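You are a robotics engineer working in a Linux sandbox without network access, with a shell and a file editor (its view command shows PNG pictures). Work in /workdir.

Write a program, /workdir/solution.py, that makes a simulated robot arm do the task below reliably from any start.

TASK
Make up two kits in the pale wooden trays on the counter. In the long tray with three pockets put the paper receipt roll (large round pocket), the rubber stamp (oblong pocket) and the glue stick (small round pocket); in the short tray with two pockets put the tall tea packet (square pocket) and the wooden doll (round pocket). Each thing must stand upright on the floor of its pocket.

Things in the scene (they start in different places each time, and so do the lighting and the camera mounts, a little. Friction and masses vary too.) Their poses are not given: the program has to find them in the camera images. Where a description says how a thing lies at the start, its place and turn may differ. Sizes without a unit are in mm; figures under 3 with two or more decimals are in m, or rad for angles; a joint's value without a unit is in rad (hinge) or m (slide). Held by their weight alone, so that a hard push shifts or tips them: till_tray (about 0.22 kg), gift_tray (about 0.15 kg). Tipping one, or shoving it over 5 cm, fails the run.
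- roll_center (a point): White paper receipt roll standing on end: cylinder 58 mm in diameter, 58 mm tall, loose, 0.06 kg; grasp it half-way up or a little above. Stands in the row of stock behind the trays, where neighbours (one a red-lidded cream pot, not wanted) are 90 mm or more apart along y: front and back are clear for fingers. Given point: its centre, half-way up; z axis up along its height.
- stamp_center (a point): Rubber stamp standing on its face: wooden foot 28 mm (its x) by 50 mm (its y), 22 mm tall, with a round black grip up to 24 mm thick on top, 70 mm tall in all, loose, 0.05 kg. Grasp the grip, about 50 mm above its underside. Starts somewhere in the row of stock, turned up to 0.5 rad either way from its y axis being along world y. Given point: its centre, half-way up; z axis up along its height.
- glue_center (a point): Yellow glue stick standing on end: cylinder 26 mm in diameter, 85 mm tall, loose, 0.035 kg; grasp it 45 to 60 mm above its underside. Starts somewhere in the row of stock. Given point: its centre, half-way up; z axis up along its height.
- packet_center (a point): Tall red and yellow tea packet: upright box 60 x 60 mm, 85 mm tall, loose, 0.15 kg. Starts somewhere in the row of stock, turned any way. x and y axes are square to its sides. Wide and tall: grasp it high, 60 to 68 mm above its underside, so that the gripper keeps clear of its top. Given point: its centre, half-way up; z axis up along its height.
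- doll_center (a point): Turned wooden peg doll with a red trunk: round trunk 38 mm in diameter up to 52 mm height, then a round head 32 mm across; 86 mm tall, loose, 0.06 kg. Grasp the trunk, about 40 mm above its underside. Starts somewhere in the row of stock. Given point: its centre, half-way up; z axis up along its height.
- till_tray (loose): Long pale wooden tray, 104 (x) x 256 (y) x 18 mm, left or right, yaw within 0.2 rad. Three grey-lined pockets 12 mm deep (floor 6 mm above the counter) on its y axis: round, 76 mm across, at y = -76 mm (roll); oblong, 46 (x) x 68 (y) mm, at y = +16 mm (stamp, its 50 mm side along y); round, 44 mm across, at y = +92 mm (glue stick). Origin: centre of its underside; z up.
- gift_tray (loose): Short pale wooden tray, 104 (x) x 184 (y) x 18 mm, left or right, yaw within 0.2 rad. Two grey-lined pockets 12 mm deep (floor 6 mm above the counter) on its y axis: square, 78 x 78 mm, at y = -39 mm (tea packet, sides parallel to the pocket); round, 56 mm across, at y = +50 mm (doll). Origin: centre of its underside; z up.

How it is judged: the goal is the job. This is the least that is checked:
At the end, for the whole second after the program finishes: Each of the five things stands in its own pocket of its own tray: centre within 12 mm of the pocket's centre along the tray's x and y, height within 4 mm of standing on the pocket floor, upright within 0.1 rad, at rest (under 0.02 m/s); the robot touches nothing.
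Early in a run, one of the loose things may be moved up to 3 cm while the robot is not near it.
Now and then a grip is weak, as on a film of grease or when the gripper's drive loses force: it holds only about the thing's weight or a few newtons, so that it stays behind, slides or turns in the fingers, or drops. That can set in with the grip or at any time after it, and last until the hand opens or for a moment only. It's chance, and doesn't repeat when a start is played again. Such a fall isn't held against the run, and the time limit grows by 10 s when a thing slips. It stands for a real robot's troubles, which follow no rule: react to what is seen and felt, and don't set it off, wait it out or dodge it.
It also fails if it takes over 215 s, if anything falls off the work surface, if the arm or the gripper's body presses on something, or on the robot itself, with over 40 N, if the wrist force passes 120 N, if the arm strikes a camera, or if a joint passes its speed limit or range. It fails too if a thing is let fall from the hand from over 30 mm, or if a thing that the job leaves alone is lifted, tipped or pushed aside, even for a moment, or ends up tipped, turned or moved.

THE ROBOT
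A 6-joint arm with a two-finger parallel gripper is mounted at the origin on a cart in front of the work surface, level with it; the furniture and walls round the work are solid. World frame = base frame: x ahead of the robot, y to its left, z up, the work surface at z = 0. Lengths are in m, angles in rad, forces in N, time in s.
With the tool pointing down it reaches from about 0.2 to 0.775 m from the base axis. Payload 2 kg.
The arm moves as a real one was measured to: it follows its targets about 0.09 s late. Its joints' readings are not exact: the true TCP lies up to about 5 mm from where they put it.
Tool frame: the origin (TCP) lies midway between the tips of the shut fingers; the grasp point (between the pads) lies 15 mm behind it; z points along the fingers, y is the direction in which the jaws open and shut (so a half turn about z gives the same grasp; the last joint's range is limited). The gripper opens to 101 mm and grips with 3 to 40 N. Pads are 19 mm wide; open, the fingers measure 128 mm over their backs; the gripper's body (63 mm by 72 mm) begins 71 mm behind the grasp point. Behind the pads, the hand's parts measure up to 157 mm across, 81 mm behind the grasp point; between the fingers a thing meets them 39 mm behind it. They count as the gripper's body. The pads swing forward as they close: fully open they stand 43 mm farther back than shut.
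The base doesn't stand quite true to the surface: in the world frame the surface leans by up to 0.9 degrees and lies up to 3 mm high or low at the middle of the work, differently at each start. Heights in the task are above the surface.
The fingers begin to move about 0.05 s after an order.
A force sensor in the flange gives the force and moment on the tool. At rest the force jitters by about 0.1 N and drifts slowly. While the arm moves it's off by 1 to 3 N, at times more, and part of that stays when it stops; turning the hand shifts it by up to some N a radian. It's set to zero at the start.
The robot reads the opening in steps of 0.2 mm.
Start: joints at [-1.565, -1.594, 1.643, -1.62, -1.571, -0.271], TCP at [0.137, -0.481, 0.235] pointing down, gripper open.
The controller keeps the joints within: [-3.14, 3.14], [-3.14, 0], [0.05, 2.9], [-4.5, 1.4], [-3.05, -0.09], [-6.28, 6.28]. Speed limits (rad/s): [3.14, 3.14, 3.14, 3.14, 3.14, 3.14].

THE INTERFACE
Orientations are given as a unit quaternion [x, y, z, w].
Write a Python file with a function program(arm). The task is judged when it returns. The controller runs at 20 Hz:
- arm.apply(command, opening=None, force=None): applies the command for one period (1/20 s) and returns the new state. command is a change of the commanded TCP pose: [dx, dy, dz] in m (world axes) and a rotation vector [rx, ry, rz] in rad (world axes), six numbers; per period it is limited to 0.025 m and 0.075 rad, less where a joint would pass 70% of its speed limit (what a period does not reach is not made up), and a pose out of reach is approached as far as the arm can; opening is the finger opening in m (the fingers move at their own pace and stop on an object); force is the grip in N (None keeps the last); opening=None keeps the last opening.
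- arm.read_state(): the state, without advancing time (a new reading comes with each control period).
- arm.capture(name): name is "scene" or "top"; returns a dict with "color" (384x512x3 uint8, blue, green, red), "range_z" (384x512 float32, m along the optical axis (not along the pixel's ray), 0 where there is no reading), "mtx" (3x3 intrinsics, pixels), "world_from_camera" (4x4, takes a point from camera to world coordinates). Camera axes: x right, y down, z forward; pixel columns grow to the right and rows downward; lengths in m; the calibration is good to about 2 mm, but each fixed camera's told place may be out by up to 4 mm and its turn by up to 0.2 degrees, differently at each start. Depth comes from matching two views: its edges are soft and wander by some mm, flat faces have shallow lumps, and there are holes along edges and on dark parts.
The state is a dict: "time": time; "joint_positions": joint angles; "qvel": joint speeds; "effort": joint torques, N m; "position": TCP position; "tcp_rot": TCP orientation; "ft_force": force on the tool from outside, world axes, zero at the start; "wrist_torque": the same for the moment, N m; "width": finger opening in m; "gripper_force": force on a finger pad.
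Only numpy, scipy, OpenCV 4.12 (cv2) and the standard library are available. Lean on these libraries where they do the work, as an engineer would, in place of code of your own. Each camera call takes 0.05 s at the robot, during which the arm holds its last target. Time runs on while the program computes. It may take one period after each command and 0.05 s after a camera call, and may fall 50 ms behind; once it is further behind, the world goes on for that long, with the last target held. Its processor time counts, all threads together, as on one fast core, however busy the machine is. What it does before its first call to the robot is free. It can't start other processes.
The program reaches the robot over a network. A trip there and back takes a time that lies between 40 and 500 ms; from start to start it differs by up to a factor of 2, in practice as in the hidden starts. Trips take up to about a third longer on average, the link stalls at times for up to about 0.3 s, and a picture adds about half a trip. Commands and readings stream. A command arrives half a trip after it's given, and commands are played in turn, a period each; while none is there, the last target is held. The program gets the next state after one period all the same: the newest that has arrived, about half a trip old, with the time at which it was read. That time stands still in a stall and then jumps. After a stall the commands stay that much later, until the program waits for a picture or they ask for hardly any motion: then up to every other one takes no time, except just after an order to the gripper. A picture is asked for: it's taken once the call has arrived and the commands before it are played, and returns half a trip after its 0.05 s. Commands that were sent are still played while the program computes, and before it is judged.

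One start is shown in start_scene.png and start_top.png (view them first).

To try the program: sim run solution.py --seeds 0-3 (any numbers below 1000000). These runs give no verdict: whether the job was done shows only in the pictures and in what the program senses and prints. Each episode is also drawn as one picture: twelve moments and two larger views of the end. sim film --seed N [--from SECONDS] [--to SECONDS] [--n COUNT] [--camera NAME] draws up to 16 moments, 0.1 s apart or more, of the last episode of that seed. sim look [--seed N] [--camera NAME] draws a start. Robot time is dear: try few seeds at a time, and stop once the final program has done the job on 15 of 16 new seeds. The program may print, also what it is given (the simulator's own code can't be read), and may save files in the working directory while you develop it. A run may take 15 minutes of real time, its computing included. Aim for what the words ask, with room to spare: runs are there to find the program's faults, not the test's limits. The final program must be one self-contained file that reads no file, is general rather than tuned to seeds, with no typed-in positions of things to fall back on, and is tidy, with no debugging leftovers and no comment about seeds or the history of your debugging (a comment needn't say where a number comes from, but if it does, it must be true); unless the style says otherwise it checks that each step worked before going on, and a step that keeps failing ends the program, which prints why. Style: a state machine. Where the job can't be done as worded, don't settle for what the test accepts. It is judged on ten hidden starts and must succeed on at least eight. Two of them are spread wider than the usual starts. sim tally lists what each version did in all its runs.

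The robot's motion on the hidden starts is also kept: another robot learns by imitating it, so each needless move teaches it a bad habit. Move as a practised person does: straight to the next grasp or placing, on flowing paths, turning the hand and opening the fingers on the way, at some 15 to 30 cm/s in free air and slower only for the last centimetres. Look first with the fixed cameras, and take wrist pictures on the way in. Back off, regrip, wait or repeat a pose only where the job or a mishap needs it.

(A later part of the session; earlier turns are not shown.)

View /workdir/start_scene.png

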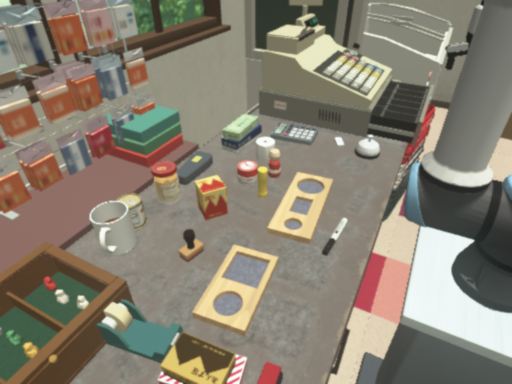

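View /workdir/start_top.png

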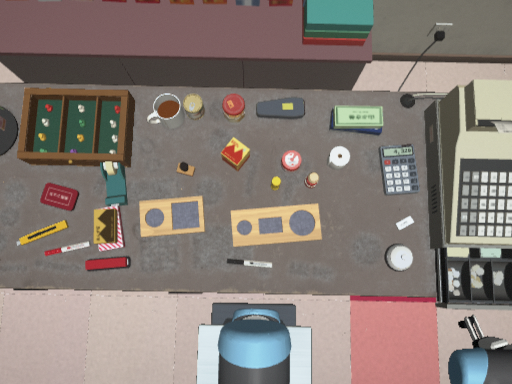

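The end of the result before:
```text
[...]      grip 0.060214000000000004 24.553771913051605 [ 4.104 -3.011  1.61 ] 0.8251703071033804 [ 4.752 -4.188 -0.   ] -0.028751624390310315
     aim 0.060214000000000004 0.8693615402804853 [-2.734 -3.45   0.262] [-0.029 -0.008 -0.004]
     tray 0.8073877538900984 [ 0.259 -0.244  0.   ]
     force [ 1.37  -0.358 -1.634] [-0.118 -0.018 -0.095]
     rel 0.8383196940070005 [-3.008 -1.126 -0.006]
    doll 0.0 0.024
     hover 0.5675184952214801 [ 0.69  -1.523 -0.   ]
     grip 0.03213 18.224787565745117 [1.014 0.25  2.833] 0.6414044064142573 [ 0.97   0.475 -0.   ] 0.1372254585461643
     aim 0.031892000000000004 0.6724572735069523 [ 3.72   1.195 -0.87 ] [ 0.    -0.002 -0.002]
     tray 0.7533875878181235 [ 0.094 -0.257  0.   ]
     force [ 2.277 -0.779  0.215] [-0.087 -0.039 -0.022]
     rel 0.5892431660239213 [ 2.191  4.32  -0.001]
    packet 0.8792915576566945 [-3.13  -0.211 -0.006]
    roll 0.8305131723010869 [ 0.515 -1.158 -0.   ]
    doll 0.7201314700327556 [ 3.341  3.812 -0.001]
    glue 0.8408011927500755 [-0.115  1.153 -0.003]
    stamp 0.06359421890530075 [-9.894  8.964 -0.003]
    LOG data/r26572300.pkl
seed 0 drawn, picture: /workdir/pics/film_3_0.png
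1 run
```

View /workdir/pics/film_3_0.png

```bash
cd /workdir; python3 -c "import matplotlib; print(matplotlib.__version__)"; cat > pl.py <<'E'
from dv import *
import sys
log=pickle.load(open(sys.argv[1],'rb'));a,b=float(sys.argv[2]),float(sys.argv[3])
tg=log[0][1]['position'].copy()
for e in log:
    s=e[1]
    if e[0]=='apply': tg=tg+e[2][:3]
    if a<=s['time']<=b: print('%.2f'%s['time'],e[0],e[2] if e[0]=='pic' else '',(tg*1000).round(1),(s['position']*1000).round(1),'cmd',None if e[0]!='apply' else e[3] and round(e[3],3),'w %.1f g %.1f'%(s['width']*1000,s['gripper_force']),s['ft_force'].round(1))
E
python3 pl.py data/r26572300.pkl 5 25
```

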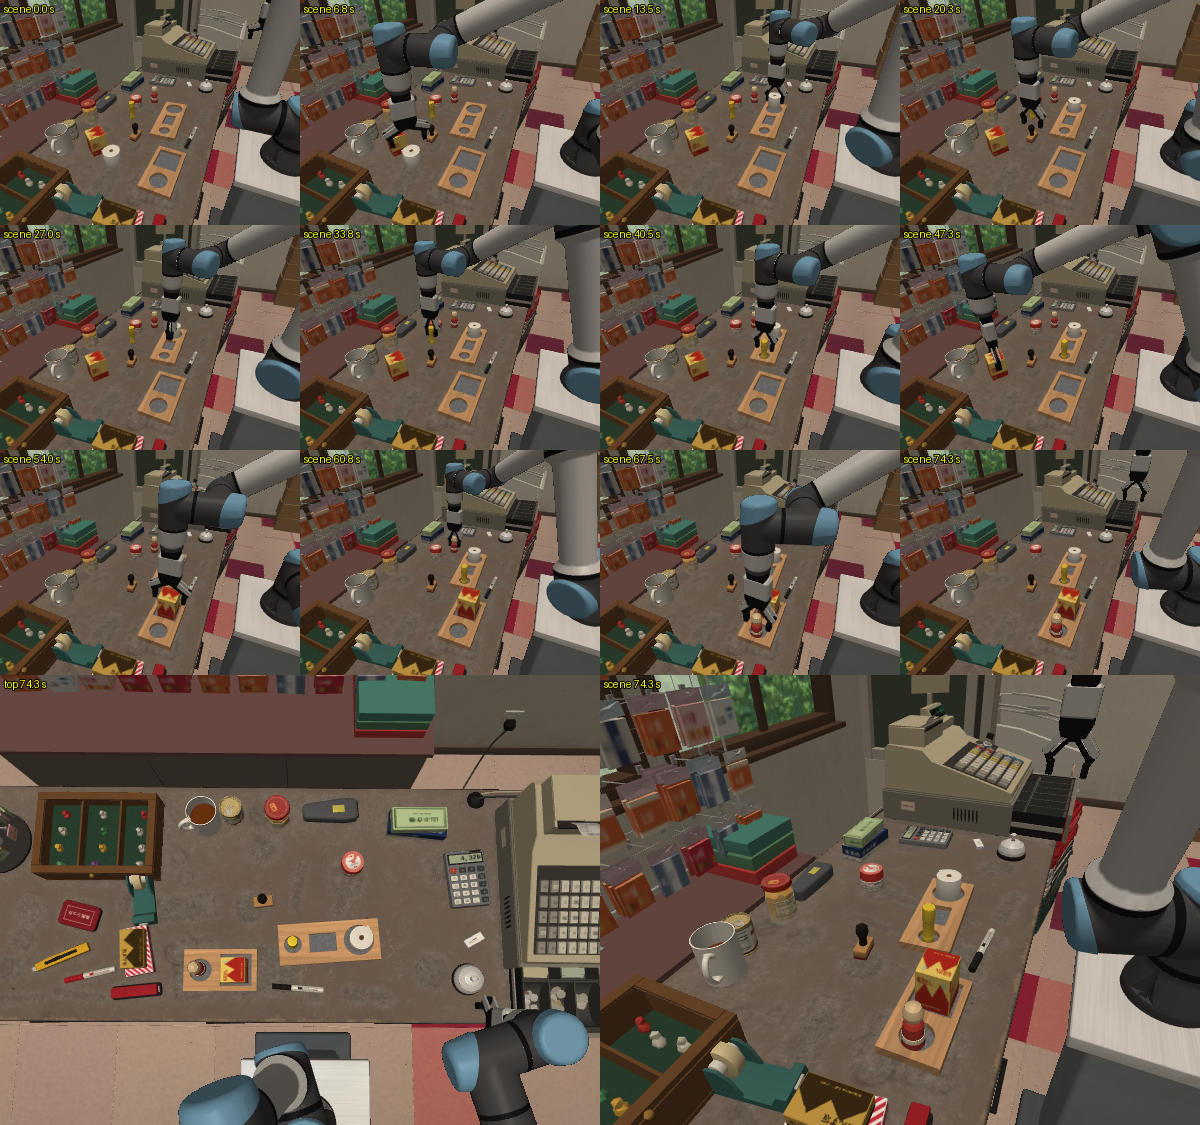

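```text
5.04 apply  [548.  244.7  81.2] [548.4 244.  161.3] cmd 0.092 w 92.1 g 0.0 [-3.3 -0.8  0.2]
5.10 apply  [548.  244.7  76.8] [548.3 244.1 145.1] cmd 0.092 w 92.1 g 0.0 [-4.3 -0.  -0.6]
5.15 apply  [547.9 244.8  73.8] [548.3 244.2 131.5] cmd 0.092 w 92.1 g 0.0 [-5.  -0.6 -1. ]
5.19 apply  [547.9 244.8  72. ] [548.1 244.3 120.9] cmd 0.092 w 92.1 g 0.0 [-3.6 -1.4 -0.4]
5.22 apply  [547.9 244.8  70.2] [548.1 244.4 113.2] cmd 0.092 w 92.1 g 0.0 [-2.4 -0.7 -0.3]
5.30 apply  [547.9 244.8  68.3] [547.9 244.5  98.7] cmd 0.092 w 92.1 g 0.0 [-2.6 -0.  -1.2]
5.34 apply  [547.9 244.8  67. ] [547.8 244.6  92.3] cmd 0.092 w 92.1 g 0.0 [-3.4 -0.  -0.1]
5.39 apply  [547.9 244.8  66.5] [547.8 244.6  85.9] cmd 0.092 w 92.1 g 0.0 [-3.4  0.3 -0.5]
5.45 apply  [547.9 244.8  66.5] [547.8 244.7  79.9] cmd 0.092 w 92.1 g 0.0 [-3.5 -0.3  0.1]
5.50 apply  [547.9 244.8  66.5] [547.8 244.7  76. ] cmd 0.092 w 92.1 g 0.0 [-3.7 -0.4 -0.7]
5.55 apply  [547.9 244.8  66.5] [547.8 244.7  73.4] cmd 0.092 w 92.1 g 0.0 [-3.2 -0.1  0.6]
6.02 pic top [547.9 244.8  66.5] [547.9 244.8  66.5] cmd None w 92.1 g 0.0 [-3.3  0.2  0.2]
6.02 state  [547.9 244.8  66.5] [547.9 244.8  66.5] cmd None w 92.1 g 0.0 [-3.3  0.2  0.2]
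6.49 pic scene [547.9 244.8  66.5] [547.9 244.8  66.5] cmd None w 92.1 g 0.0 [-3.  -0.   0.1]
6.49 state  [547.9 244.8  66.5] [547.9 244.8  66.5] cmd None w 92.1 g 0.0 [-3.  -0.   0.1]
6.55 apply  [547.9 244.9  66.2] [547.9 244.8  66.5] cmd 0.092 w 92.1 g 0.0 [-3.1 -0.1  0.3]
6.60 apply  [547.9 244.9  65.3] [547.9 244.8  66.5] cmd 0.092 w 92.1 g 0.0 [-3.1 -0.2  0.3]
6.65 apply  [547.9 244.9  63. ] [547.9 244.8  66.5] cmd 0.092 w 92.1 g 0.0 [-3.3 -0.1  0. ]
6.71 apply  [547.9 245.   58.7] [547.9 244.8  66.5] cmd 0.092 w 92.1 g 0.0 [-3.5 -0.  -0. ]
6.76 apply  [547.8 245.1  52.6] [548.  244.8  66.5] cmd 0.092 w 92.1 g 0.0 [-3.2 -0.1  0.4]
6.81 apply  [547.8 245.3  45.1] [547.9 244.8  66.5] cmd 0.092 w 92.1 g 0.0 [-3.  -0.3  0.2]
6.84 apply  [547.8 245.4  38.5] [547.9 244.8  66.5] cmd 0.092 w 92.1 g 0.0 [-3.3  0.1  0.2]
6.89 apply  [547.7 245.5  33. ] [548.  244.8  66.3] cmd 0.092 w 92.1 g 0.0 [-3.  -0.3  1. ]
6.96 apply  [547.7 245.6  28.4] [548.  244.9  65.1] cmd 0.092 w 92.1 g 0.0 [-3.6 -0.2  0.8]
7.01 apply  [547.7 245.6  24.7] [548.1 244.9  62.8] cmd 0.092 w 92.1 g 0.0 [-3.4 -0.4  1.1]
7.06 apply  [547.6 245.7  21.5] [548.2 245.1  58.8] cmd 0.092 w 92.1 g 0.0 [-3.5 -0.1  1.3]
7.08 apply  [547.6 245.7  18.9] [548.2 245.1  56.1] cmd 0.092 w 92.1 g 0.0 [-3.  -0.   1.1]
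7.16 apply  [547.6 245.8  17.3] [548.  245.3  46.4] cmd 0.092 w 92.1 g 0.0 [-2.9  0.6  1.4]
7.21 apply  [547.6 245.8  16.5] [547.8 245.4  39.9] cmd 0.092 w 92.1 g 0.0 [-3.5  0.1 -0.1]
7.23 apply  [547.6 245.8  16.2] [547.7 245.4  36.9] cmd 0.092 w 92.1 g 0.0 [-3.1  0.6 -0.4]
7.28 apply  [547.6 245.8  16.2] [547.6 245.5  31.7] cmd 0.0 w 92.1 g 0.0 [-2.9 -0.1 -0.2]
7.35 apply  [547.6 245.8  16.2] [547.6 245.6  26.1] cmd 0.0 w 92.1 g 0.0 [-2.8 -0.   0.5]
7.40 apply  [547.6 245.8  16.2] [547.6 245.6  22.7] cmd 0.0 w 92.1 g 0.0 [-3.2 -0.2  0.5]
7.43 apply  [547.6 245.8  16.2] [547.5 245.7  20.8] cmd 0.0 w 92.1 g 0.0 [-3.2 -0.2 -0.1]
7.50 apply  [547.6 245.8  16.2] [547.5 245.7  18. ] cmd 0.0 w 92.1 g 0.0 [-3.  -0.2  0.1]
7.55 apply  [547.6 245.8  16.2] [547.5 245.7  16.9] cmd 0.0 w 92.1 g 0.0 [-2.9  0.2  0.2]
7.61 apply  [547.6 245.8  16.2] [547.5 245.8  16.4] cmd 0.0 w 90.9 g 0.0 [-2.7  0.2 -0.2]
7.66 apply  [547.6 245.8  16.2] [547.6 245.8  16.2] cmd 0.0 w 85.7 g 0.0 [-2.9  0.4  0.2]
7.68 apply  [547.6 245.8  16.2] [547.6 245.8  16.2] cmd 0.0 w 82.8 g 0.0 [-3.   0.1  0.3]
7.73 apply  [547.6 245.8  16.2] [547.6 245.8  16.2] cmd 0.0 w 76.4 g 0.0 [-2.8  0.3  0.4]
7.81 apply  [547.6 245.8  16.2] [547.6 245.8  16.2] cmd 0.0 w 65.9 g 0.0 [-2.7  0.1 -0.3]
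7.86 apply  [547.6 245.8  16.2] [547.6 245.8  16.2] cmd 0.0 w 59.5 g 0.0 [-2.8  0.1  0. ]
7.91 apply  [547.6 245.8  16.2] [547.8 245.8  16.5] cmd 0.0 w 57.1 g 21.4 [-2.6  0.2  2.3]
7.93 apply  [547.6 245.8  16.2] [547.8 245.8  16.4] cmd 0.0 w 57.1 g 21.3 [-2.4  0.4  2.2]
8.01 apply  [547.6 245.8  16.2] [547.8 245.8  16.4] cmd 0.0 w 57.1 g 21.3 [-2.7  0.3  2.5]
8.05 apply  [547.6 245.8  16.2] [547.8 245.8  16.4] cmd 0.0 w 57.1 g 21.3 [-2.6  0.5  2.1]
8.11 apply  [547.6 245.8  16.2] [547.8 245.8  16.4] cmd 0.0 w 57.1 g 21.3 [-2.4  0.2  2.1]
8.14 apply  [547.6 245.8  16.2] [547.8 245.9  16.5] cmd 0.0 w 57.1 g 21.3 [-2.6  0.3  2.6]
8.21 apply  [547.6 245.8  16.2] [547.8 245.8  16.5] cmd 0.0 w 57.1 g 21.3 [-2.7  0.3  2.5]
8.25 apply  [547.6 245.8  16.2] [547.8 245.8  16.4] cmd 0.0 w 57.1 g 21.3 [-2.7  0.2  2.6]
8.31 apply  [547.6 245.8  16.2] [547.8 245.8  16.5] cmd 0.0 w 57.1 g 21.3 [-2.8  0.3  2.4]
8.36 apply  [547.6 245.8  16.2] [547.8 245.8  16.5] cmd 0.0 w 57.1 g 21.3 [-2.7  0.1  2.2]
8.41 apply  [547.6 245.8  16.2] [547.8 245.8  16.4] cmd 0.0 w 57.1 g 21.3 [-2.8  0.2  2.3]
8.45 apply  [547.6 245.8  16.2] [547.8 245.8  16.4] cmd 0.0 w 57.1 g 21.3 [-2.5  0.6  2.6]
8.48 apply  [547.6 245.8  16.2] [547.8 245.8  16.5] cmd 0.0 w 57.1 g 21.3 [-2.6  0.4  2.3]
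8.55 apply  [547.6 245.8  16.2] [547.8 245.8  16.4] cmd 0.0 w 57.1 g 21.3 [-2.9  0.4  2.1]
8.61 apply  [547.6 245.8  16.2] [547.8 245.9  16.5] cmd 0.0 w 57.1 g 21.3 [-2.8  0.3  2.4]
8.64 apply  [547.6 245.8  16.2] [547.8 245.8  16.5] cmd 0.0 w 57.1 g 21.3 [-2.9  0.3  2.3]
8.71 apply  [547.6 245.8  16.2] [547.8 245.9  16.4] cmd 0.0 w 57.1 g 21.3 [-2.5  0.2  2.2]
8.76 apply  [547.6 245.8  16.2] [547.8 245.8  16.4] cmd 0.0 w 57.1 g 21.3 [-2.6  0.6  2.4]
9.20 pic top [547.6 245.8  16.2] [547.8 245.9  16.4] cmd None w 57.1 g 21.3 [-2.7  0.4  2.2]
9.20 state  [547.6 245.8  16.2] [547.8 245.9  16.4] cmd None w 57.1 g 21.3 [-2.7  0.4  2.2]
9.68 pic scene [547.6 245.8  16.2] [547.8 245.9  16.5] cmd None w 57.1 g 21.3 [-2.9  0.2  2.3]
9.68 state  [547.6 245.8  16.2] [547.8 245.9  16.5] cmd None w 57.1 g 21.3 [-2.9  0.2  2.3]
9.70 apply  [547.6 245.8  16.8] [547.8 245.9  16.5] cmd 0.0 w 57.1 g 21.3 [-2.8  0.3  2.5]
9.74 apply  [547.6 245.8  18.5] [547.8 245.8  16.4] cmd 0.0 w 57.1 g 21.3 [-3.2  0.5  2.3]
9.82 apply  [547.6 245.8  20.7] [547.8 245.8  16.5] cmd 0.0 w 57.1 g 21.3 [-2.6  0.2  2.1]
9.88 apply  [547.6 245.7  25.3] [547.8 245.8  16.5] cmd 0.0 w 57.1 g 21.3 [-2.7  0.5  2.2]
9.91 apply  [547.7 245.6  32.2] [547.8 245.8  16.5] cmd 0.0 w 57.1 g 21.3 [-2.8  0.2  2.3]
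9.97 apply  [547.7 245.5  41.1] [547.8 245.8  16.5] cmd 0.0 w 57.1 g 21.3 [-2.7  0.4  1.6]
10.03 apply  [547.7 245.4  52.1] [547.6 245.8  16.6] cmd 0.0 w 57.1 g 21.2 [-3.1  0.4 -1.6]
10.07 apply  [547.7 245.3  65. ] [547.5 245.7  17.3] cmd 0.0 w 57.1 g 21.2 [-3.3  0.4 -0.5]
10.11 apply  [547.8 245.2  79. ] [547.6 245.7  17.9] cmd 0.0 w 57.1 g 21.2 [-3.1  0.4 -0.6]
10.18 apply  [547.8 245.   93. ] [547.5 245.7  19.8] cmd 0.0 w 57.1 g 21.2 [-2.8  0.2 -1.7]
10.22 apply  [547.9 244.9 106.1] [547.4 245.6  22.2] cmd 0.0 w 57.1 g 21.2 [-3.7 -0.1 -2.3]
10.27 apply  [547.9 244.7 117.2] [547.3 245.6  27.1] cmd 0.0 w 57.1 g 21.2 [-3.7 -0.3 -2.6]
10.32 apply  [547.4 242.6 126.1] [547.3 245.5  35.7] cmd 0.0 w 57.1 g 21.2 [-3.1  0.1 -1.9]
10.38 apply  [545.9 237.  133. ] [547.4 245.4  45.3] cmd 0.0 w 57.1 g 21.2 [-3.2 -0.1 -2.4]
10.42 apply  [543.4 227.6 137.8] [547.5 245.4  54.7] cmd 0.0 w 57.1 g 21.2 [-3.5  0.1 -1.3]
10.45 apply  [540.2 215.5 140.7] [547.6 245.3  63.2] cmd 0.0 w 57.1 g 21.2 [-3.5  0.8 -2.2]
10.51 apply  [536.6 202.  141.7] [547.8 245.2  79.1] cmd 0.0 w 57.1 g 21.2 [-3.2 -0.6 -0.7]
10.57 apply  [533.  188.5 141.7] [548.  245.   94.9] cmd 0.0 w 57.1 g 21.2 [-3.2 -0.8 -0.3]
10.62 apply  [529.4 175.  141.6] [548.1 244.8 109.4] cmd 0.0 w 57.1 g 21.2 [-2.6 -0.1  0.3]
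10.68 apply  [525.8 161.5 141.4] [547.9 243.5 119.7] cmd 0.0 w 57.1 g 21.2 [-2.8  1.   0.8]
10.72 apply  [522.2 148.  141.3] [547.1 240.6 126.7] cmd 0.0 w 57.1 g 21.2 [-2.9  1.4  1.4]
10.77 apply  [518.6 134.5 141.2] [545.3 234.1 133.2] cmd 0.0 w 57.1 g 21.2 [-3.5  1.6  0.5]
10.80 apply  [515.  121.  141.1] [543.7 227.9 136.4] cmd 0.0 w 57.1 g 21.2 [-3.5  0.6  0.2]
10.88 apply  [511.4 107.5 140.9] [539.1 210.4 140.6] cmd 0.0 w 57.1 g 21.2 [-3.3  0.3 -0.1]
10.92 apply  [507.7  94.  140.8] [536.2 199.4 141.4] cmd 0.0 w 57.1 g 21.2 [-2.1  0.1 -0.6]
10.97 apply  [504.1  80.5 140.7] [532.6 186.  141.6] cmd 0.0 w 57.1 g 21.2 [-2.4  0.7 -0.7]
11.03 apply  [500.5  67.  140.6] [528.3 170.2 141.6] cmd 0.0 w 57.1 g 21.2 [-2.4 -0.2 -0. ]
11.07 apply  [496.9  53.5 140.4] [524.7 156.8 141.4] cmd 0.0 w 57.1 g 21.2 [-2.8  0.6 -1.8]
11.12 apply  [493.3  40.  140.3] [521.1 143.2 141.3] cmd 0.0 w 57.1 g 21.2 [-2.7  0.1 -0.5]
11.18 apply  [489.7  26.5 140.2] [517.5 129.7 141.2] cmd 0.0 w 57.1 g 21.2 [-3.2  0.8 -1. ]
11.22 apply  [486.1  13.  140.1] [513.9 116.2 141. ] cmd 0.0 w 57.1 g 21.2 [-1.6  0.9 -0.5]
11.28 apply  [482.5  -0.5 139.9] [510.3 102.7 140.9] cmd 0.0 w 57.1 g 21.2 [-2.5  0.6 -0.3]
11.32 apply  [478.9 -14.  139.8] [506.7  89.2 140.8] cmd 0.0 w 57.1 g 21.2 [-2.7  0.1 -0.9]
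11.36 apply  [475.3 -27.5 139.7] [504.3  80.2 140.7] cmd 0.0 w 57.1 g 21.2 [-1.4  0.  -0.6]
11.43 apply  [471.7 -41.  139.6] [499.4  62.2 140.5] cmd 0.0 w 57.1 g 21.2 [-0.5 -0.7 -2.3]
11.44 apply  [468.1 -54.4 139.4] [498.2  57.7 140.5] cmd 0.0 w 57.1 g 21.2 [-0.7 -0.4 -2. ]
11.49 apply  [464.5 -67.9 139.3] [494.6  44.2 140.4] cmd 0.0 w 57.1 g 21.2 [-0.7  1.1 -2.2]
11.55 apply  [460.9 -81.4 139.2] [490.4  28.5 140.2] cmd 0.0 w 57.1 g 21.2 [-0.2  0.6 -1. ]
11.62 apply  [457.3 -94.9 138.9] [485.    8.3 140. ] cmd 0.0 w 57.1 g 21.2 [-0.2 -0.1  0.1]
11.68 apply  [ 453.7 -108.3  137.7] [481.4  -5.2 139.9] cmd 0.0 w 57.1 g 21.2 [ 0.4 -0.8 -0.1]
11.72 apply  [ 450.4 -120.5  134.8] [477.8 -18.7 139.8] cmd 0.0 w 57.1 g 21.2 [ 1.  -0.5  0.3]
11.76 apply  [ 447.9 -129.7  129.8] [475.4 -27.7 139.7] cmd 0.0 w 57.1 g 21.2 [ 0.9 -0.4  0. ]
11.82 apply  [ 446.3 -135.5  123. ] [470.6 -45.7 139.5] cmd 0.0 w 57.1 g 21.2 [ 0.4 -0.4 -0.1]
11.88 apply  [ 445.7 -137.6  114.3] [467.  -59.2 139.4] cmd 0.0 w 57.1 g 21.2 [ 0.9 -0.9 -0.8]
11.92 apply  [ 445.7 -137.5  103.6] [464.  -70.4 139.3] cmd 0.0 w 57.1 g 21.2 [ 2.6 -0.2  0.1]
11.97 apply  [ 445.7 -137.4   91.7] [460.4 -84.  139.1] cmd 0.0 w 57.1 g 21.2 [ 1.7 -0.4 -1. ]
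12.03 apply  [ 445.6 -137.3   81.4] [456.3 -99.6 138.2] cmd 0.0 w 57.1 g 21.2 [ 1.7 -1.3 -0.6]
12.07 apply  [ 445.6 -137.2   72.9] [ 453.5 -110.2  136.7] cmd 0.0 w 57.1 g 21.2 [ 2.2 -1.6  0. ]
12.12 apply  [ 445.6 -137.1   66. ] [ 450.6 -121.4  133.2] cmd 0.0 w 57.1 g 21.2 [ 2.  -2.   0.5]
12.16 apply  [ 445.6 -137.1   60.3] [ 448.6 -128.6  128.9] cmd 0.0 w 57.1 g 21.2 [ 1.4 -1.6 -0.1]
12.21 apply  [ 445.6 -137.    55.7] [ 447.1 -134.2  122.1] cmd 0.0 w 57.1 g 21.2 [ 1.3 -2.5  1.1]
12.27 apply  [ 445.6 -137.    52. ] [ 446.3 -137.   111.7] cmd 0.0 w 57.1 g 21.2 [ 1.  -1.1  0.2]
12.32 apply  [ 445.6 -137.    49.1] [ 446.1 -137.5  101. ] cmd 0.0 w 57.1 g 21.2 [ 2.2 -0.5 -0.5]
12.37 apply  [ 445.6 -136.9   47.6] [ 445.8 -137.5   90.1] cmd 0.0 w 57.1 g 21.2 [ 2.  -0.4 -1.3]
12.43 apply  [ 445.5 -136.9   46.1] [ 445.6 -137.3   78.9] cmd 0.0 w 57.1 g 21.2 [ 1.8 -0.  -1.5]
12.47 apply  [ 445.5 -136.9   45. ] [ 445.5 -137.1   70.9] cmd 0.0 w 57.1 g 21.2 [ 1.6 -0.3 -0.3]
12.52 apply  [ 445.5 -136.9   44.7] [ 445.5 -137.    65.3] cmd 0.0 w 57.1 g 21.2 [ 2.   0.  -1.4]
12.57 apply  [ 445.5 -136.9   44.7] [ 445.4 -136.9   59.8] cmd 0.0 w 57.1 g 21.2 [ 1.9  0.4 -0.9]
12.62 apply  [ 445.5 -136.9   44.7] [ 445.4 -136.9   55.3] cmd 0.0 w 57.1 g 21.2 [ 1.8 -0.5 -0.4]
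12.68 apply  [ 445.5 -136.9   44.7] [ 445.4 -136.9   51.2] cmd 0.0 w 57.1 g 21.2 [ 1.7 -0.8 -1.1]
13.16 pic top [ 445.5 -136.9   44.7] [ 445.5 -136.9   44.6] cmd None w 57.1 g 21.2 [ 2.  -0.9 -0.1]
13.16 state  [ 445.5 -136.9   44.7] [ 445.5 -136.9   44.6] cmd None w 57.1 g 21.2 [ 2.  -0.9 -0.1]
13.59 pic scene [ 445.5 -136.9   44.7] [ 445.5 -136.9   44.6] cmd None w 57.1 g 21.2 [ 2.1 -0.7 -0.2]
13.59 state  [ 445.5 -136.9   44.7] [ 445.5 -136.9   44.6] cmd None w 57.1 g 21.2 [ 2.1 -0.7 -0.2]
13.66 apply  [ 445.5 -136.9   44.4] [ 445.5 -136.9   44.6] cmd 0.0 w 57.1 g 21.2 [ 2.4 -0.9 -0.1]
13.71 apply  [ 445.5 -136.9   43.8] [ 445.5 -136.9   44.6] cmd 0.0 w 57.1 g 21.2 [ 2.2 -0.9  0.1]
13.76 apply  [ 445.5 -136.9   41.2] [ 445.5 -136.9   44.6] cmd 0.0 w 57.1 g 21.2 [ 2.  -0.7 -0.2]
13.80 apply  [ 445.5 -136.8   37. ] [ 445.5 -136.9   44.6] cmd 0.0 w 57.1 g 21.2 [ 1.9 -0.9 -0.2]
13.82 apply  [ 445.5 -136.8   33. ] [ 445.5 -136.9   44.6] cmd 0.0 w 57.1 g 21.2 [ 2.1 -0.7  0. ]
13.91 apply  [ 445.5 -136.8   29.7] [ 445.5 -136.9   44.6] cmd 0.0 w 57.1 g 21.2 [ 2.1 -0.8  0.2]
13.94 apply  [ 445.5 -136.7   27. ] [ 445.5 -136.9   44.6] cmd 0.0 w 57.1 g 21.2 [ 1.8 -0.7 -0. ]
14.01 apply  [ 445.5 -136.7   24.7] [ 445.6 -136.9   44.1] cmd 0.0 w 57.1 g 21.2 [ 1.8 -0.6  0.6]
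14.05 apply  [ 445.5 -136.7   22.8] [ 445.6 -137.    43.1] cmd 0.0 w 57.1 g 21.2 [ 1.6 -0.3  0.5]
14.10 apply  [ 445.5 -136.7   21.3] [ 445.7 -136.9   40.4] cmd 0.0 w 57.1 g 21.2 [ 1.6 -0.4  1.2]
14.14 apply  [ 445.5 -136.7   20. ] [ 445.7 -136.9   37.5] cmd 0.0 w 57.1 g 21.2 [ 2.  -0.3 -0.6]
14.20 apply  [ 445.5 -136.7   19.2] [ 445.5 -136.8   33.2] cmd 0.0 w 57.1 g 21.2 [ 1.9 -0.5 -0.8]
14.25 apply  [ 445.5 -136.6   18.8] [ 445.4 -136.7   30.1] cmd 0.0 w 57.1 g 21.2 [ 1.9 -0.6 -0.2]
14.29 apply  [ 445.5 -136.6   18.7] [ 445.4 -136.7   27.9] cmd 0.0 w 57.1 g 21.2 [ 1.9 -0.3 -0.5]
14.36 apply  [ 445.5 -136.6   18.7] [ 445.4 -136.7   24.8] cmd 0.0 w 57.1 g 21.2 [ 1.8 -0.8 -0.7]
14.39 apply  [ 445.5 -136.6   18.7] [ 445.4 -136.7   23.5] cmd 0.0 w 57.1 g 21.2 [ 1.9 -0.9 -0.4]
14.44 apply  [ 445.5 -136.6   18.7] [ 445.4 -136.7   21.9] cmd 0.0 w 57.1 g 21.2 [ 2.1 -0.7 -0.8]
14.48 apply  [ 445.5 -136.6   18.7] [ 445.4 -136.6   20.7] cmd 0.0 w 57.1 g 21.2 [ 1.8 -0.7 -0.4]
14.56 apply  [ 445.5 -136.6   18.7] [ 445.4 -136.6   19.3] cmd 0.0 w 57.1 g 21.2 [ 1.8 -1.1 -0.2]
14.61 apply  [ 445.5 -136.6   18.7] [ 445.5 -136.7   19. ] cmd 0.0 w 57.1 g 21.9 [0.1 0.1 8.4]
14.66 apply  [ 445.5 -136.6   18.7] [ 445.6 -136.8   19. ] cmd 0.0 w 57.1 g 21.8 [-0.2  0.1  7.9]
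14.71 apply  [ 445.5 -136.6   18.7] [ 445.7 -136.8   19. ] cmd 0.0 w 57.1 g 21.8 [0.1 0.2 7.9]
14.75 apply  [ 445.5 -136.6   18.7] [ 445.7 -136.8   19. ] cmd 0.0 w 57.1 g 21.8 [-0.2  0.1  7.8]
14.79 apply  [ 445.5 -136.6   18.7] [ 445.7 -136.8   19. ] cmd 0.0 w 57.1 g 21.8 [-0.1  0.1  7.6]
14.82 apply  [ 445.5 -136.6   18.7] [ 445.7 -136.8   19. ] cmd 0.082 w 57.1 g 21.8 [-0.   0.1  7.5]
14.88 apply  [ 445.5 -136.6   18.7] [ 445.7 -136.8   19. ] cmd 0.082 w 57.1 g 21.8 [-0.2  0.2  7.5]
14.96 apply  [ 445.5 -136.6   18.7] [ 445.7 -136.8   19. ] cmd 0.082 w 57.1 g 21.8 [-0.   0.5  7.6]
15.00 apply  [ 445.5 -136.6   18.7] [ 445.7 -136.8   19. ] cmd 0.082 w 57.1 g 21.8 [-0.   0.2  7.5]
15.06 apply  [ 445.5 -136.6   18.7] [ 445.7 -136.8   19. ] cmd 0.082 w 57.1 g 21.8 [0.1 0.7 7.4]
15.10 apply  [ 445.5 -136.6   18.7] [ 445.7 -136.8   19. ] cmd 0.082 w 57.1 g 21.8 [0.4 0.4 7.6]
15.16 apply  [ 445.5 -136.6   18.7] [ 445.7 -136.8   19. ] cmd 0.082 w 58.3 g 0.0 [ 1.6 -0.5 -0.1]
15.20 apply  [ 445.5 -136.6   18.7] [ 445.5 -136.7   18.8] cmd 0.082 w 63.3 g 0.0 [ 1.6 -1.1  0.4]
15.22 apply  [ 445.5 -136.6   18.7] [ 445.5 -136.7   18.7] cmd 0.082 w 65.2 g 0.0 [ 1.9 -0.8  0.3]
15.31 apply  [ 445.5 -136.6   18.7] [ 445.5 -136.7   18.7] cmd 0.082 w 76.9 g 0.0 [ 1.8 -0.8  0.6]
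15.36 apply  [ 445.5 -136.6   18.7] [ 445.5 -136.7   18.7] cmd 0.082 w 81.6 g 0.0 [ 2.  -1.1  0.4]
15.40 apply  [ 445.5 -136.6   18.7] [ 445.5 -136.6   18.7] cmd 0.082 w 81.9 g 0.0 [ 1.9 -0.9  0.2]
15.44 apply  [ 445.5 -136.6   18.7] [ 445.5 -136.7   18.7] cmd 0.082 w 81.9 g 0.0 [ 1.7 -0.9  0.3]
15.50 apply  [ 445.5 -136.6   18.7] [ 445.5 -136.6   18.7] cmd 0.082 w 81.9 g 0.0 [ 2.1 -1.2 -0. ]
15.54 apply  [ 445.5 -136.6   18.7] [ 445.5 -136.7   18.6] cmd 0.082 w 81.9 g 0.0 [ 1.9 -0.9  0.3]
15.60 apply  [ 445.5 -136.6   18.7] [ 445.5 -136.7   18.7] cmd 0.082 w 81.9 g 0.0 [ 1.8 -1.4  0.4]
16.07 pic top [ 445.5 -136.6   18.7] [ 445.5 -136.6   18.7] cmd None w 81.9 g 0.0 [ 1.7 -0.9  0.4]
16.07 state  [ 445.5 -136.6   18.7] [ 445.5 -136.6   18.7] cmd None w 81.9 g 0.0 [ 1.7 -0.9  0.4]
16.51 pic scene [ 445.5 -136.6   18.7] [ 445.5 -136.7   18.6] cmd None w 81.9 g 0.0 [ 1.8 -0.8  0.1]
16.51 state  [ 445.5 -136.6   18.7] [ 445.5 -136.7   18.6] cmd None w 81.9 g 0.0 [ 1.8 -0.8  0.1]
16.55 apply  [ 445.5 -136.6   19.1] [ 445.5 -136.7   18.7] cmd 0.082 w 81.9 g 0.0 [ 1.7 -0.6  0.3]
16.58 apply  [ 445.5 -136.7   20.4] [ 445.5 -136.6   18.7] cmd 0.082 w 81.9 g 0.0 [ 1.9 -0.8  0.4]
16.63 apply  [ 445.5 -136.7   22.6] [ 445.5 -136.6   18.6] cmd 0.082 w 81.9 g 0.0 [ 1.8 -1.1  0.3]
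16.71 apply  [ 445.5 -136.7   27.5] [ 445.5 -136.7   18.7] cmd 0.082 w 81.9 g 0.0 [ 2.2 -0.8  0.4]
16.76 apply  [ 445.5 -136.8   34.2] [ 445.5 -136.7   18.7] cmd 0.082 w 81.9 g 0.0 [ 1.8 -0.7  0.2]
16.81 apply  [ 445.5 -136.9   42.9] [ 445.4 -136.6   18.6] cmd 0.082 w 81.9 g 0.0 [ 1.6 -0.5 -0. ]
16.85 apply  [ 445.6 -137.    53.6] [ 445.4 -136.6   18.8] cmd 0.082 w 81.9 g 0.0 [ 1.9 -0.6  0.3]
16.91 apply  [ 445.6 -137.1   66.2] [ 445.4 -136.6   19.6] cmd 0.082 w 81.9 g 0.0 [ 2.4 -1.1 -0.3]
16.95 apply  [ 445.6 -137.3   80. ] [ 445.4 -136.6   20.8] cmd 0.082 w 81.9 g 0.0 [ 1.9 -1.3 -0.3]
17.01 apply  [ 445.7 -137.4   92.8] [ 445.4 -136.6   22.9] cmd 0.082 w 81.9 g 0.0 [ 2.1 -1.4 -1. ]
17.05 apply  [ 446.1 -136.4  103.7] [ 445.2 -136.6   25.8] cmd 0.082 w 81.9 g 0.0 [ 2.2 -0.9 -1. ]
17.09 apply  [ 447.8 -132.2  113.4] [ 445.2 -136.6   30.3] cmd 0.082 w 81.9 g 0.0 [ 2.1 -0.8 -0.7]
17.13 apply  [ 450.6 -124.8  121.3] [ 445.3 -136.7   36.3] cmd 0.082 w 81.9 g 0.0 [ 1.8 -0.4 -0.5]
17.21 apply  [ 454.5 -114.5  127.2] [ 445.4 -136.9   50.6] cmd 0.058 w 81.9 g 0.0 [ 2.1 -0.8 -1.8]
17.25 apply  [ 459.1 -102.3  131.4] [ 445.5 -137.    60.4] cmd 0.058 w 81.9 g 0.0 [ 1.4 -0.8 -1. ]
17.31 apply  [463.9 -89.6 133.8] [ 445.7 -137.3   75.5] cmd 0.058 w 81.9 g 0.0 [ 0.7 -0.7 -0.6]
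17.35 apply  [468.8 -76.8 135.1] [ 446.  -137.3   86.2] cmd 0.058 w 81.9 g 0.0 [ 1.9 -1.1 -0.3]
17.41 apply  [473.6 -63.9 135.6] [ 446.6 -136.2   99.8] cmd 0.058 w 81.9 g 0.0 [ 1.6 -1.9 -0.5]
17.45 apply  [478.5 -51.  135.7] [ 447.7 -133.6  108.3] cmd 0.058 w 81.9 g 0.0 [ 0.7 -2.5 -0.4]
17.48 apply  [483.4 -38.1 135.8] [ 449.1 -130.   114.3] cmd 0.058 w 81.9 g 0.0 [ 1.6 -2.1 -0.5]
17.56 apply  [488.2 -25.2 136. ] [ 454.  -117.3  124.9] cmd 0.058 w 75.0 g 0.0 [ 0.9 -1.3 -1.4]
17.57 apply  [493.1 -12.3 136.1] [ 455.3 -113.7  126.6] cmd 0.058 w 72.8 g 0.0 [ 1.  -1.  -0.7]
17.66 apply  [497.9   0.6 136.2] [462.9 -93.8 132.7] cmd 0.058 w 62.1 g 0.0 [ 1.  -0.3  0.5]
17.70 apply  [502.8  13.5 136.3] [466.8 -83.2 134.2] cmd 0.058 w 58.3 g 0.0 [ 0.8 -0.8  0.3]
17.74 apply  [507.7  26.4 136.4] [470.8 -72.5 135.1] cmd 0.058 w 58.1 g 0.0 [ 0.5 -1.2  0.4]
17.81 apply  [512.5  39.3 135.9] [477.2 -55.3 135.7] cmd 0.058 w 58.1 g 0.0 [ 1.7 -1.2 -0. ]
17.85 apply  [517.3  52.2 134.5] [481.2 -44.6 135.8] cmd 0.058 w 58.1 g 0.0 [ 2.  -0.2 -0.8]
17.89 apply  [522.1  64.8 131.9] [485.2 -33.8 136. ] cmd 0.058 w 58.1 g 0.0 [ 2.2  0.5 -0.2]
17.92 apply  [526.5  76.6 127.5] [487.7 -27.3 136. ] cmd 0.058 w 58.1 g 0.0 [1.9 0.  0.1]
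18.01 apply  [530.   86.  121.4] [496.6  -3.7 136.2] cmd 0.058 w 58.1 g 0.0 [ 1.2 -0.5 -0.4]
18.05 apply  [532.4  92.5 113.7] [500.6   7.1 136.3] cmd 0.058 w 58.1 g 0.0 [ 1.  -0.8  0.3]
18.11 apply  [533.6  95.7 105.9] [506.3  22.1 136.3] cmd 0.058 w 58.1 g 0.0 [ 1.2 -0.7 -0.3]
18.14 apply  [533.9  96.8  98.9] [509.6  30.7 136.1] cmd 0.058 w 58.1 g 0.0 [ 0.2 -1.2  0.5]
18.18 apply  [533.9  96.9  93.2] [513.6  41.4 135.4] cmd 0.058 w 58.1 g 0.0 [ 0.7 -1.7 -0.4]
18.23 apply  [533.9  97.   88.4] [518.5  54.2 133.7] cmd 0.058 w 58.1 g 0.0 [ 0.8 -1.8  0.3]
18.29 apply  [533.9  97.   84.6] [523.9  68.4 130. ] cmd 0.058 w 58.1 g 0.0 [ 2.5 -0.3  1.2]
18.36 apply  [533.9  97.   81.4] [528.9  82.  123. ] cmd 0.058 w 58.1 g 0.0 [1.7 0.2 2.1]
18.41 apply  [533.9  97.1  79.2] [531.4  89.4 115.9] cmd 0.058 w 58.1 g 0.0 [1.5 0.5 1. ]
18.46 apply  [533.9  97.1  77.9] [532.9  93.8 108.5] cmd 0.058 w 58.1 g 0.0 [1.7 0.3 0.3]
18.50 apply  [533.9  97.1  77. ] [533.5  95.7 102.5] cmd 0.058 w 58.1 g 0.0 [ 1.2 -0.2 -0. ]
18.56 apply  [533.9  97.1  76.6] [533.7  96.7  95.2] cmd 0.058 w 58.1 g 0.0 [ 0.5 -0.2  0.5]
18.61 apply  [533.9  97.1  76.6] [533.7  97.   90.5] cmd 0.058 w 58.1 g 0.0 [ 0.9 -0.2 -0.5]
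18.66 apply  [533.9  97.1  76.6] [533.8  97.   86.9] cmd 0.058 w 58.1 g 0.0 [ 1.7 -0.2 -0.5]
18.71 apply  [533.9  97.1  76.6] [533.8  97.   83.6] cmd 0.058 w 58.1 g 0.0 [ 1.4 -0.2  0.1]
19.18 pic top [533.9  97.1  76.6] [533.9  97.1  76.6] cmd None w 58.1 g 0.0 [ 1.7 -1.   0.5]
19.18 state  [533.9  97.1  76.6] [533.9  97.1  76.6] cmd None w 58.1 g 0.0 [ 1.7 -1.   0.5]
19.62 pic scene [533.9  97.1  76.6] [533.9  97.1  76.6] cmd None w 58.1 g 0.0 [ 2.  -0.7  0.1]
19.62 state  [533.9  97.1  76.6] [533.9  97.1  76.6] cmd None w 58.1 g 0.0 [ 2.  -0.7  0.1]
19.67 apply  [533.9  97.2  76.4] [533.9  97.1  76.6] cmd 0.058 w 58.1 g 0.0 [ 1.6 -0.6  0.2]
19.70 apply  [534.1  97.5  75.6] [533.9  97.1  76.6] cmd 0.058 w 58.1 g 0.0 [ 2.  -0.7 -0.2]
19.76 apply  [534.5  98.2  73.4] [533.9  97.1  76.6] cmd 0.058 w 58.1 g 0.0 [ 2.  -0.7 -0.1]
19.81 apply  [535.3  99.6  69.5] [533.9  97.1  76.6] cmd 0.058 w 58.1 g 0.0 [ 2.3 -0.7  0.1]
19.88 apply  [536.5 101.5  64. ] [533.9  97.1  76.6] cmd 0.058 w 58.1 g 0.0 [ 1.7 -0.8  0.4]
19.93 apply  [537.7 103.6  57.9] [533.9  97.1  76.6] cmd 0.058 w 58.1 g 0.0 [ 2.  -0.8  0.4]
19.98 apply  [538.8 105.4  52.8] [533.9  97.1  76.5] cmd 0.058 w 58.1 g 0.0 [ 1.8 -1.1  0.4]
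20.02 apply  [539.6 106.9  48.6] [534.   97.2  76.2] cmd 0.058 w 58.1 g 0.0 [ 1.8 -0.5  0.1]
20.07 apply  [540.3 108.1  45.1] [534.3  97.5  75.4] cmd 0.058 w 58.1 g 0.0 [ 1.9 -0.4  0.7]
20.12 apply  [540.9 109.1  42.2] [534.6  98.   74.1] cmd 0.058 w 58.1 g 0.0 [ 1.3 -0.7  1.2]
20.17 apply  [541.4 110.   39.8] [535.3  99.1  71. ] cmd 0.058 w 58.1 g 0.0 [ 1.3 -1.2  1.4]
20.22 apply  [541.8 110.5  38.1] [536.3 100.7  66.4] cmd 0.058 w 58.1 g 0.0 [ 0.7 -1.1  1. ]
20.27 apply  [541.9 110.8  37.4] [537.5 102.9  60. ] cmd 0.058 w 58.1 g 0.0 [ 1.7 -1.3 -0.1]
20.32 apply  [542.  110.9  37.2] [538.4 104.7  54.7] cmd 0.058 w 58.1 g 0.0 [ 1.8 -0.3 -0.1]
20.38 apply  [542.  110.9  37.2] [539.2 106.3  50.2] cmd 0.0 w 58.1 g 0.0 [ 1.7 -0.9 -0.1]
20.42 apply  [542.  110.9  37.2] [539.9 107.4  47. ] cmd 0.0 w 58.1 g 0.0 [ 1.8 -0.4 -0. ]
20.47 apply  [542.  110.9  37.2] [540.5 108.5  43.8] cmd 0.0 w 58.1 g 0.0 [ 1.6 -0.7 -0. ]
20.51 apply  [542.  110.9  37.2] [541.  109.3  41.5] cmd 0.0 w 58.1 g 0.0 [ 1.6 -0.4 -0.3]
20.57 apply  [542.  110.9  37.2] [541.4 110.2  39.2] cmd 0.0 w 58.1 g 0.0 [ 1.6 -0.4 -0.2]
20.62 apply  [542.  110.9  37.2] [541.7 110.6  37.9] cmd 0.0 w 58.1 g 0.0 [ 1.8 -0.2 -0.2]
20.64 apply  [542.  110.9  37.2] [541.7 110.7  37.6] cmd 0.0 w 58.1 g 0.0 [ 1.9 -0.9 -0.1]
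20.69 apply  [542.  110.9  37.2] [541.8 110.8  37.2] cmd 0.0 w 55.0 g 0.0 [ 2.  -0.5  0.2]
20.75 apply  [542.  110.9  37.2] [541.9 110.9  37.1] cmd 0.0 w 47.6 g 0.0 [ 1.8 -0.5  0.1]
20.81 apply  [542.  110.9  37.2] [542.  110.9  37.1] cmd 0.0 w 40.2 g 0.0 [ 1.4 -0.4 -0.1]
20.86 apply  [542.  110.9  37.2] [542.  110.9  37.1] cmd 0.0 w 34.0 g 0.0 [ 1.8 -0.6  0.2]
20.93 apply  [542.  110.9  37.2] [542.  110.9  37.1] cmd 0.0 w 25.5 g 0.1 [ 1.2 -0.3  0.2]
20.97 apply  [542.  110.9  37.2] [542.  110.9  37.3] cmd 0.0 w 22.8 g 17.1 [ 0.1 -0.6  4.3]
21.01 apply  [542.  110.9  37.2] [542.  110.9  37.3] cmd 0.0 w 22.8 g 17.1 [ 0.  -0.4  3.4]
21.07 apply  [542.  110.9  37.2] [542.  110.9  37.3] cmd 0.0 w 22.8 g 17.1 [ 0.4 -0.4  3.1]
21.12 apply  [542.  110.9  37.2] [542.  110.9  37.3] cmd 0.0 w 22.8 g 17.1 [ 0.  -0.6  3.3]
21.15 apply  [542.  110.9  37.2] [542.  110.8  37.3] cmd 0.0 w 22.8 g 17.1 [ 0.4 -0.3  3.2]
21.19 apply  [542.  110.9  37.2] [542.  110.8  37.3] cmd 0.0 w 22.8 g 17.1 [ 0.4 -0.6  3.4]
21.24 apply  [542.  110.9  37.2] [542.  110.9  37.3] cmd 0.0 w 22.8 g 17.1 [ 0.1 -0.6  3.3]
21.28 apply  [542.  110.9  37.2] [542.  110.9  37.3] cmd 0.0 w 22.8 g 17.1 [ 0.2 -0.2  3.4]
21.37 apply  [542.  110.9  37.2] [542.  110.9  37.3] cmd 0.0 w 22.8 g 17.1 [ 0.2 -0.4  3.3]
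21.42 apply  [542.  110.9  37.2] [542.  110.9  37.3] cmd 0.0 w 22.8 g 17.1 [ 0.  -0.4  3.3]
21.48 apply  [542.  110.9  37.2] [542.  110.9  37.3] cmd 0.0 w 22.8 g 17.1 [ 0.2 -0.4  3.5]
21.52 apply  [542.  110.9  37.2] [542.  110.9  37.3] cmd 0.0 w 22.8 g 17.1 [ 0.2 -0.6  3.8]
21.56 apply  [542.  110.9  37.2] [542.  110.9  37.3] cmd 0.0 w 22.8 g 17.1 [ 0.3 -0.5  3.5]
21.62 apply  [542.  110.9  37.2] [542.  110.9  37.3] cmd 0.0 w 22.8 g 17.1 [ 0.1 -0.5  3.4]
21.67 apply  [542.  110.9  37.2] [542.  110.9  37.3] cmd 0.0 w 22.8 g 17.1 [ 0.4 -0.4  3.3]
21.72 apply  [542.  110.9  37.2] [542.  110.9  37.3] cmd 0.0 w 22.8 g 17.1 [ 0.7 -0.4  3.4]
21.77 apply  [542.  110.9  37.2] [542.  110.9  37.3] cmd 0.0 w 22.8 g 17.1 [ 0.5 -0.2  3.4]
21.81 apply  [542.  110.9  37.2] [542.  110.9  37.3] cmd 0.0 w 22.8 g 17.1 [ 0.1 -0.6  3.3]
22.45 pic top [542.  110.9  37.2] [542.  110.9  37.2] cmd None w 23.3 g 6.6 [ 1.6 -0.4  0.5]
22.45 state  [542.  110.9  37.2] [542.  110.9  37.2] cmd None w 23.3 g 6.6 [ 1.6 -0.4  0.5]
22.92 pic scene [542.  110.9  37.2] [542.  110.9  37.2] cmd None w 23.3 g 5.5 [ 1.6 -0.4  0.5]
22.92 state  [542.  110.9  37.2] [542.  110.9  37.2] cmd None w 23.3 g 5.5 [ 1.6 -0.4  0.5]
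22.97 apply  [542.  110.9  37.6] [542.  110.9  37.2] cmd 0.0 w 23.3 g 5.5 [ 1.4 -0.7  0.4]
23.02 apply  [542.  110.9  38.9] [542.  110.9  37.2] cmd 0.0 w 23.3 g 5.5 [ 1.7 -0.2  0.7]
23.07 apply  [542.  110.8  41.2] [542.  110.9  37.2] cmd 0.0 w 23.3 g 5.5 [ 1.8 -0.6  0.7]
23.12 apply  [542.  110.8  46.1] [542.  110.9  37.2] cmd 0.0 w 23.3 g 5.5 [ 1.8 -0.4  0.5]
23.16 apply  [542.  110.7  53. ] [542.  110.9  37.2] cmd 0.0 w 23.3 g 5.5 [ 1.3 -0.3  0.8]
23.20 apply  [542.  110.6  62. ] [542.  110.9  37.2] cmd 0.0 w 23.3 g 5.5 [ 1.5 -0.3  0.7]
23.26 apply  [542.1 110.5  72.9] [541.9 110.8  37.2] cmd 0.0 w 23.3 g 5.1 [ 1.6 -0.4 -0. ]
23.32 apply  [542.1 110.4  85.8] [541.9 110.8  37.8] cmd 0.0 w 23.3 g 4.8 [ 1.6 -0.2 -0.7]
23.38 apply  [542.1 110.3  99.8] [541.8 110.9  39. ] cmd 0.0 w 23.3 g 5.0 [ 1.7 -0.1 -1.1]
23.43 apply  [542.2 110.1 113.7] [541.7 110.8  41.5] cmd 0.0 w 23.3 g 5.0 [ 1.9 -0.3 -1.3]
23.45 apply  [542.2 110.  126.7] [541.7 110.8  43.4] cmd 0.0 w 23.3 g 5.0 [ 1.1 -0.2 -1.7]
23.48 apply  [542.2 109.8 137.6] [541.7 110.7  46.9] cmd 0.0 w 23.3 g 5.0 [ 1.9 -0.1 -1.7]
23.55 apply  [541.3 108.3 146.4] [541.7 110.7  56.5] cmd 0.0 w 22.6 g 4.7 [ 1.9 -0.2 -1.2]
23.62 apply  [538.3 103.9 153.3] [541.9 110.5  69.8] cmd 0.0 w 16.4 g 0.0 [ 1.4 -0.4 -1.7]
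23.67 apply  [533.3  96.4 158.3] [542.  110.4  81.9] cmd 0.0 w 6.2 g 0.0 [-0.1 -0.1 -1.5]
23.73 apply  [526.7  86.7 161.3] [542.2 110.2  97.6] cmd 0.0 w 0.2 g 0.0 [ 1.  -0.4  0.2]
23.75 apply  [519.   75.3 162.6] [542.4 110.2 104.1] cmd 0.0 w 0.0 g 0.0 [0.8 0.2 0.6]
23.81 apply  [511.2  63.8 162.8] [542.5 110.  118.5] cmd 0.0 w -0.0 g 0.0 [ 2.3 -0.  -0.3]
23.84 apply  [503.3  52.2 162.7] [542.5 109.9 126.3] cmd 0.0 w -0.0 g 0.0 [ 2.3 -0.1  0.5]
23.88 apply  [495.5  40.7 162.6] [542.3 109.5 135.4] cmd 0.0 w -0.0 g 0.0 [2.  0.2 0.1]
23.96 apply  [487.6  29.1 162.5] [540.  105.9 148.4] cmd 0.0 w -0.0 g 0.0 [3.5 1.2 0.2]
24.01 apply  [479.8  17.6 162.4] [536.2 100.3 154.5] cmd 0.0 w -0.0 g 0.0 [2.  1.2 0.8]
24.06 apply  [472.    6.1 162.3] [530.8  92.2 158.8] cmd 0.0 w -0.0 g 0.0 [ 1.9  1.  -0.3]
24.06 apply  [464.1  -5.5 162.2] [530.8  92.2 158.8] cmd 0.0 w -0.0 g 0.0 [ 1.9  1.  -0.3]
24.06 apply  [456.3 -17.  161.2] [530.8  92.2 158.8] cmd 0.0 w -0.0 g 0.0 [ 1.9  1.  -0.3]
24.06 apply  [449.2 -27.5 158.6] [530.8  92.2 158.8] cmd 0.0 w -0.0 g 0.0 [ 1.9  1.  -0.3]
24.06 apply  [443.5 -35.8 154.2] [530.8  92.2 158.8] cmd 0.0 w -0.0 g 0.0 [ 1.9  1.  -0.3]
24.32 apply  [439.7 -41.2 147.9] [491.7  34.7 162.6] cmd 0.0 w -0.0 g 0.0 [-0.1 -3.2  1.3]
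24.38 apply  [438.  -43.6 139.8] [488.9  30.7 162.7] cmd 0.0 w -0.0 g 0.0 [ 0.9 -1.2  0.1]
24.43 apply  [437.9 -43.7 129.6] [488.1  29.4 162.7] cmd 0.0 w -0.0 g 0.0 [ 1.5 -0.8  0.6]
24.48 apply  [437.8 -43.6 117.7] [487.5  28.7 162.6] cmd 0.0 w -0.0 g 0.0 [2.9 2.5 0. ]
24.52 apply  [437.8 -43.5 106.9] [484.1  23.8 162.5] cmd 0.0 w -0.0 g 0.0 [2.7 1.3 0.6]
24.57 apply  [437.8 -43.4  98.1] [477.8  14.6 162.3] cmd 0.0 w -0.0 g 0.0 [ 3.   0.5 -0. ]
24.61 apply  [437.8 -43.3  90.8] [473.    7.4 162.2] cmd 0.0 w -0.0 g 0.0 [2.9 0.2 0.6]
24.68 apply  [437.7 -43.3  84.9] [462.9  -7.7 161.7] cmd 0.0 w -0.0 g 0.0 [1.4 0.  0.9]
24.71 apply  [437.7 -43.2  80. ] [457.9 -15.2 160.9] cmd 0.0 w -0.0 g 0.0 [ 0.9 -1.   0.3]
24.77 apply  [437.7 -43.2  76. ] [449.  -28.4 157.3] cmd 0.0 w -0.0 g 0.0 [ 0.6 -1.4  1.1]
24.82 apply  [437.7 -43.1  72.8] [443.9 -35.9 152.5] cmd 0.0 w -0.0 g 0.0 [ 0.9 -1.6 -0. ]
24.87 apply  [437.7 -43.1  70.5] [441.  -40.1 147.2] cmd 0.0 w -0.0 g 0.0 [ 0.6 -1.5  0.8]
24.91 apply  [437.7 -43.1  69.2] [439.4 -42.4 140.4] cmd 0.0 w -0.0 g 0.0 [ 0.7 -0.7  1.1]
24.95 apply  [437.7 -43.1  68.2] [438.7 -43.4 132.4] cmd 0.0 w -0.0 g 0.0 [ 1.6 -0.9  0.8]
Traceback (most recent call last):
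  File "<string>", line 1, in <module>
    import matplotlib; print(matplotlib.__version__)
    ^^^^^^^^^^^^^^^^^
ModuleNotFoundError: No module named 'matplotlib'
```

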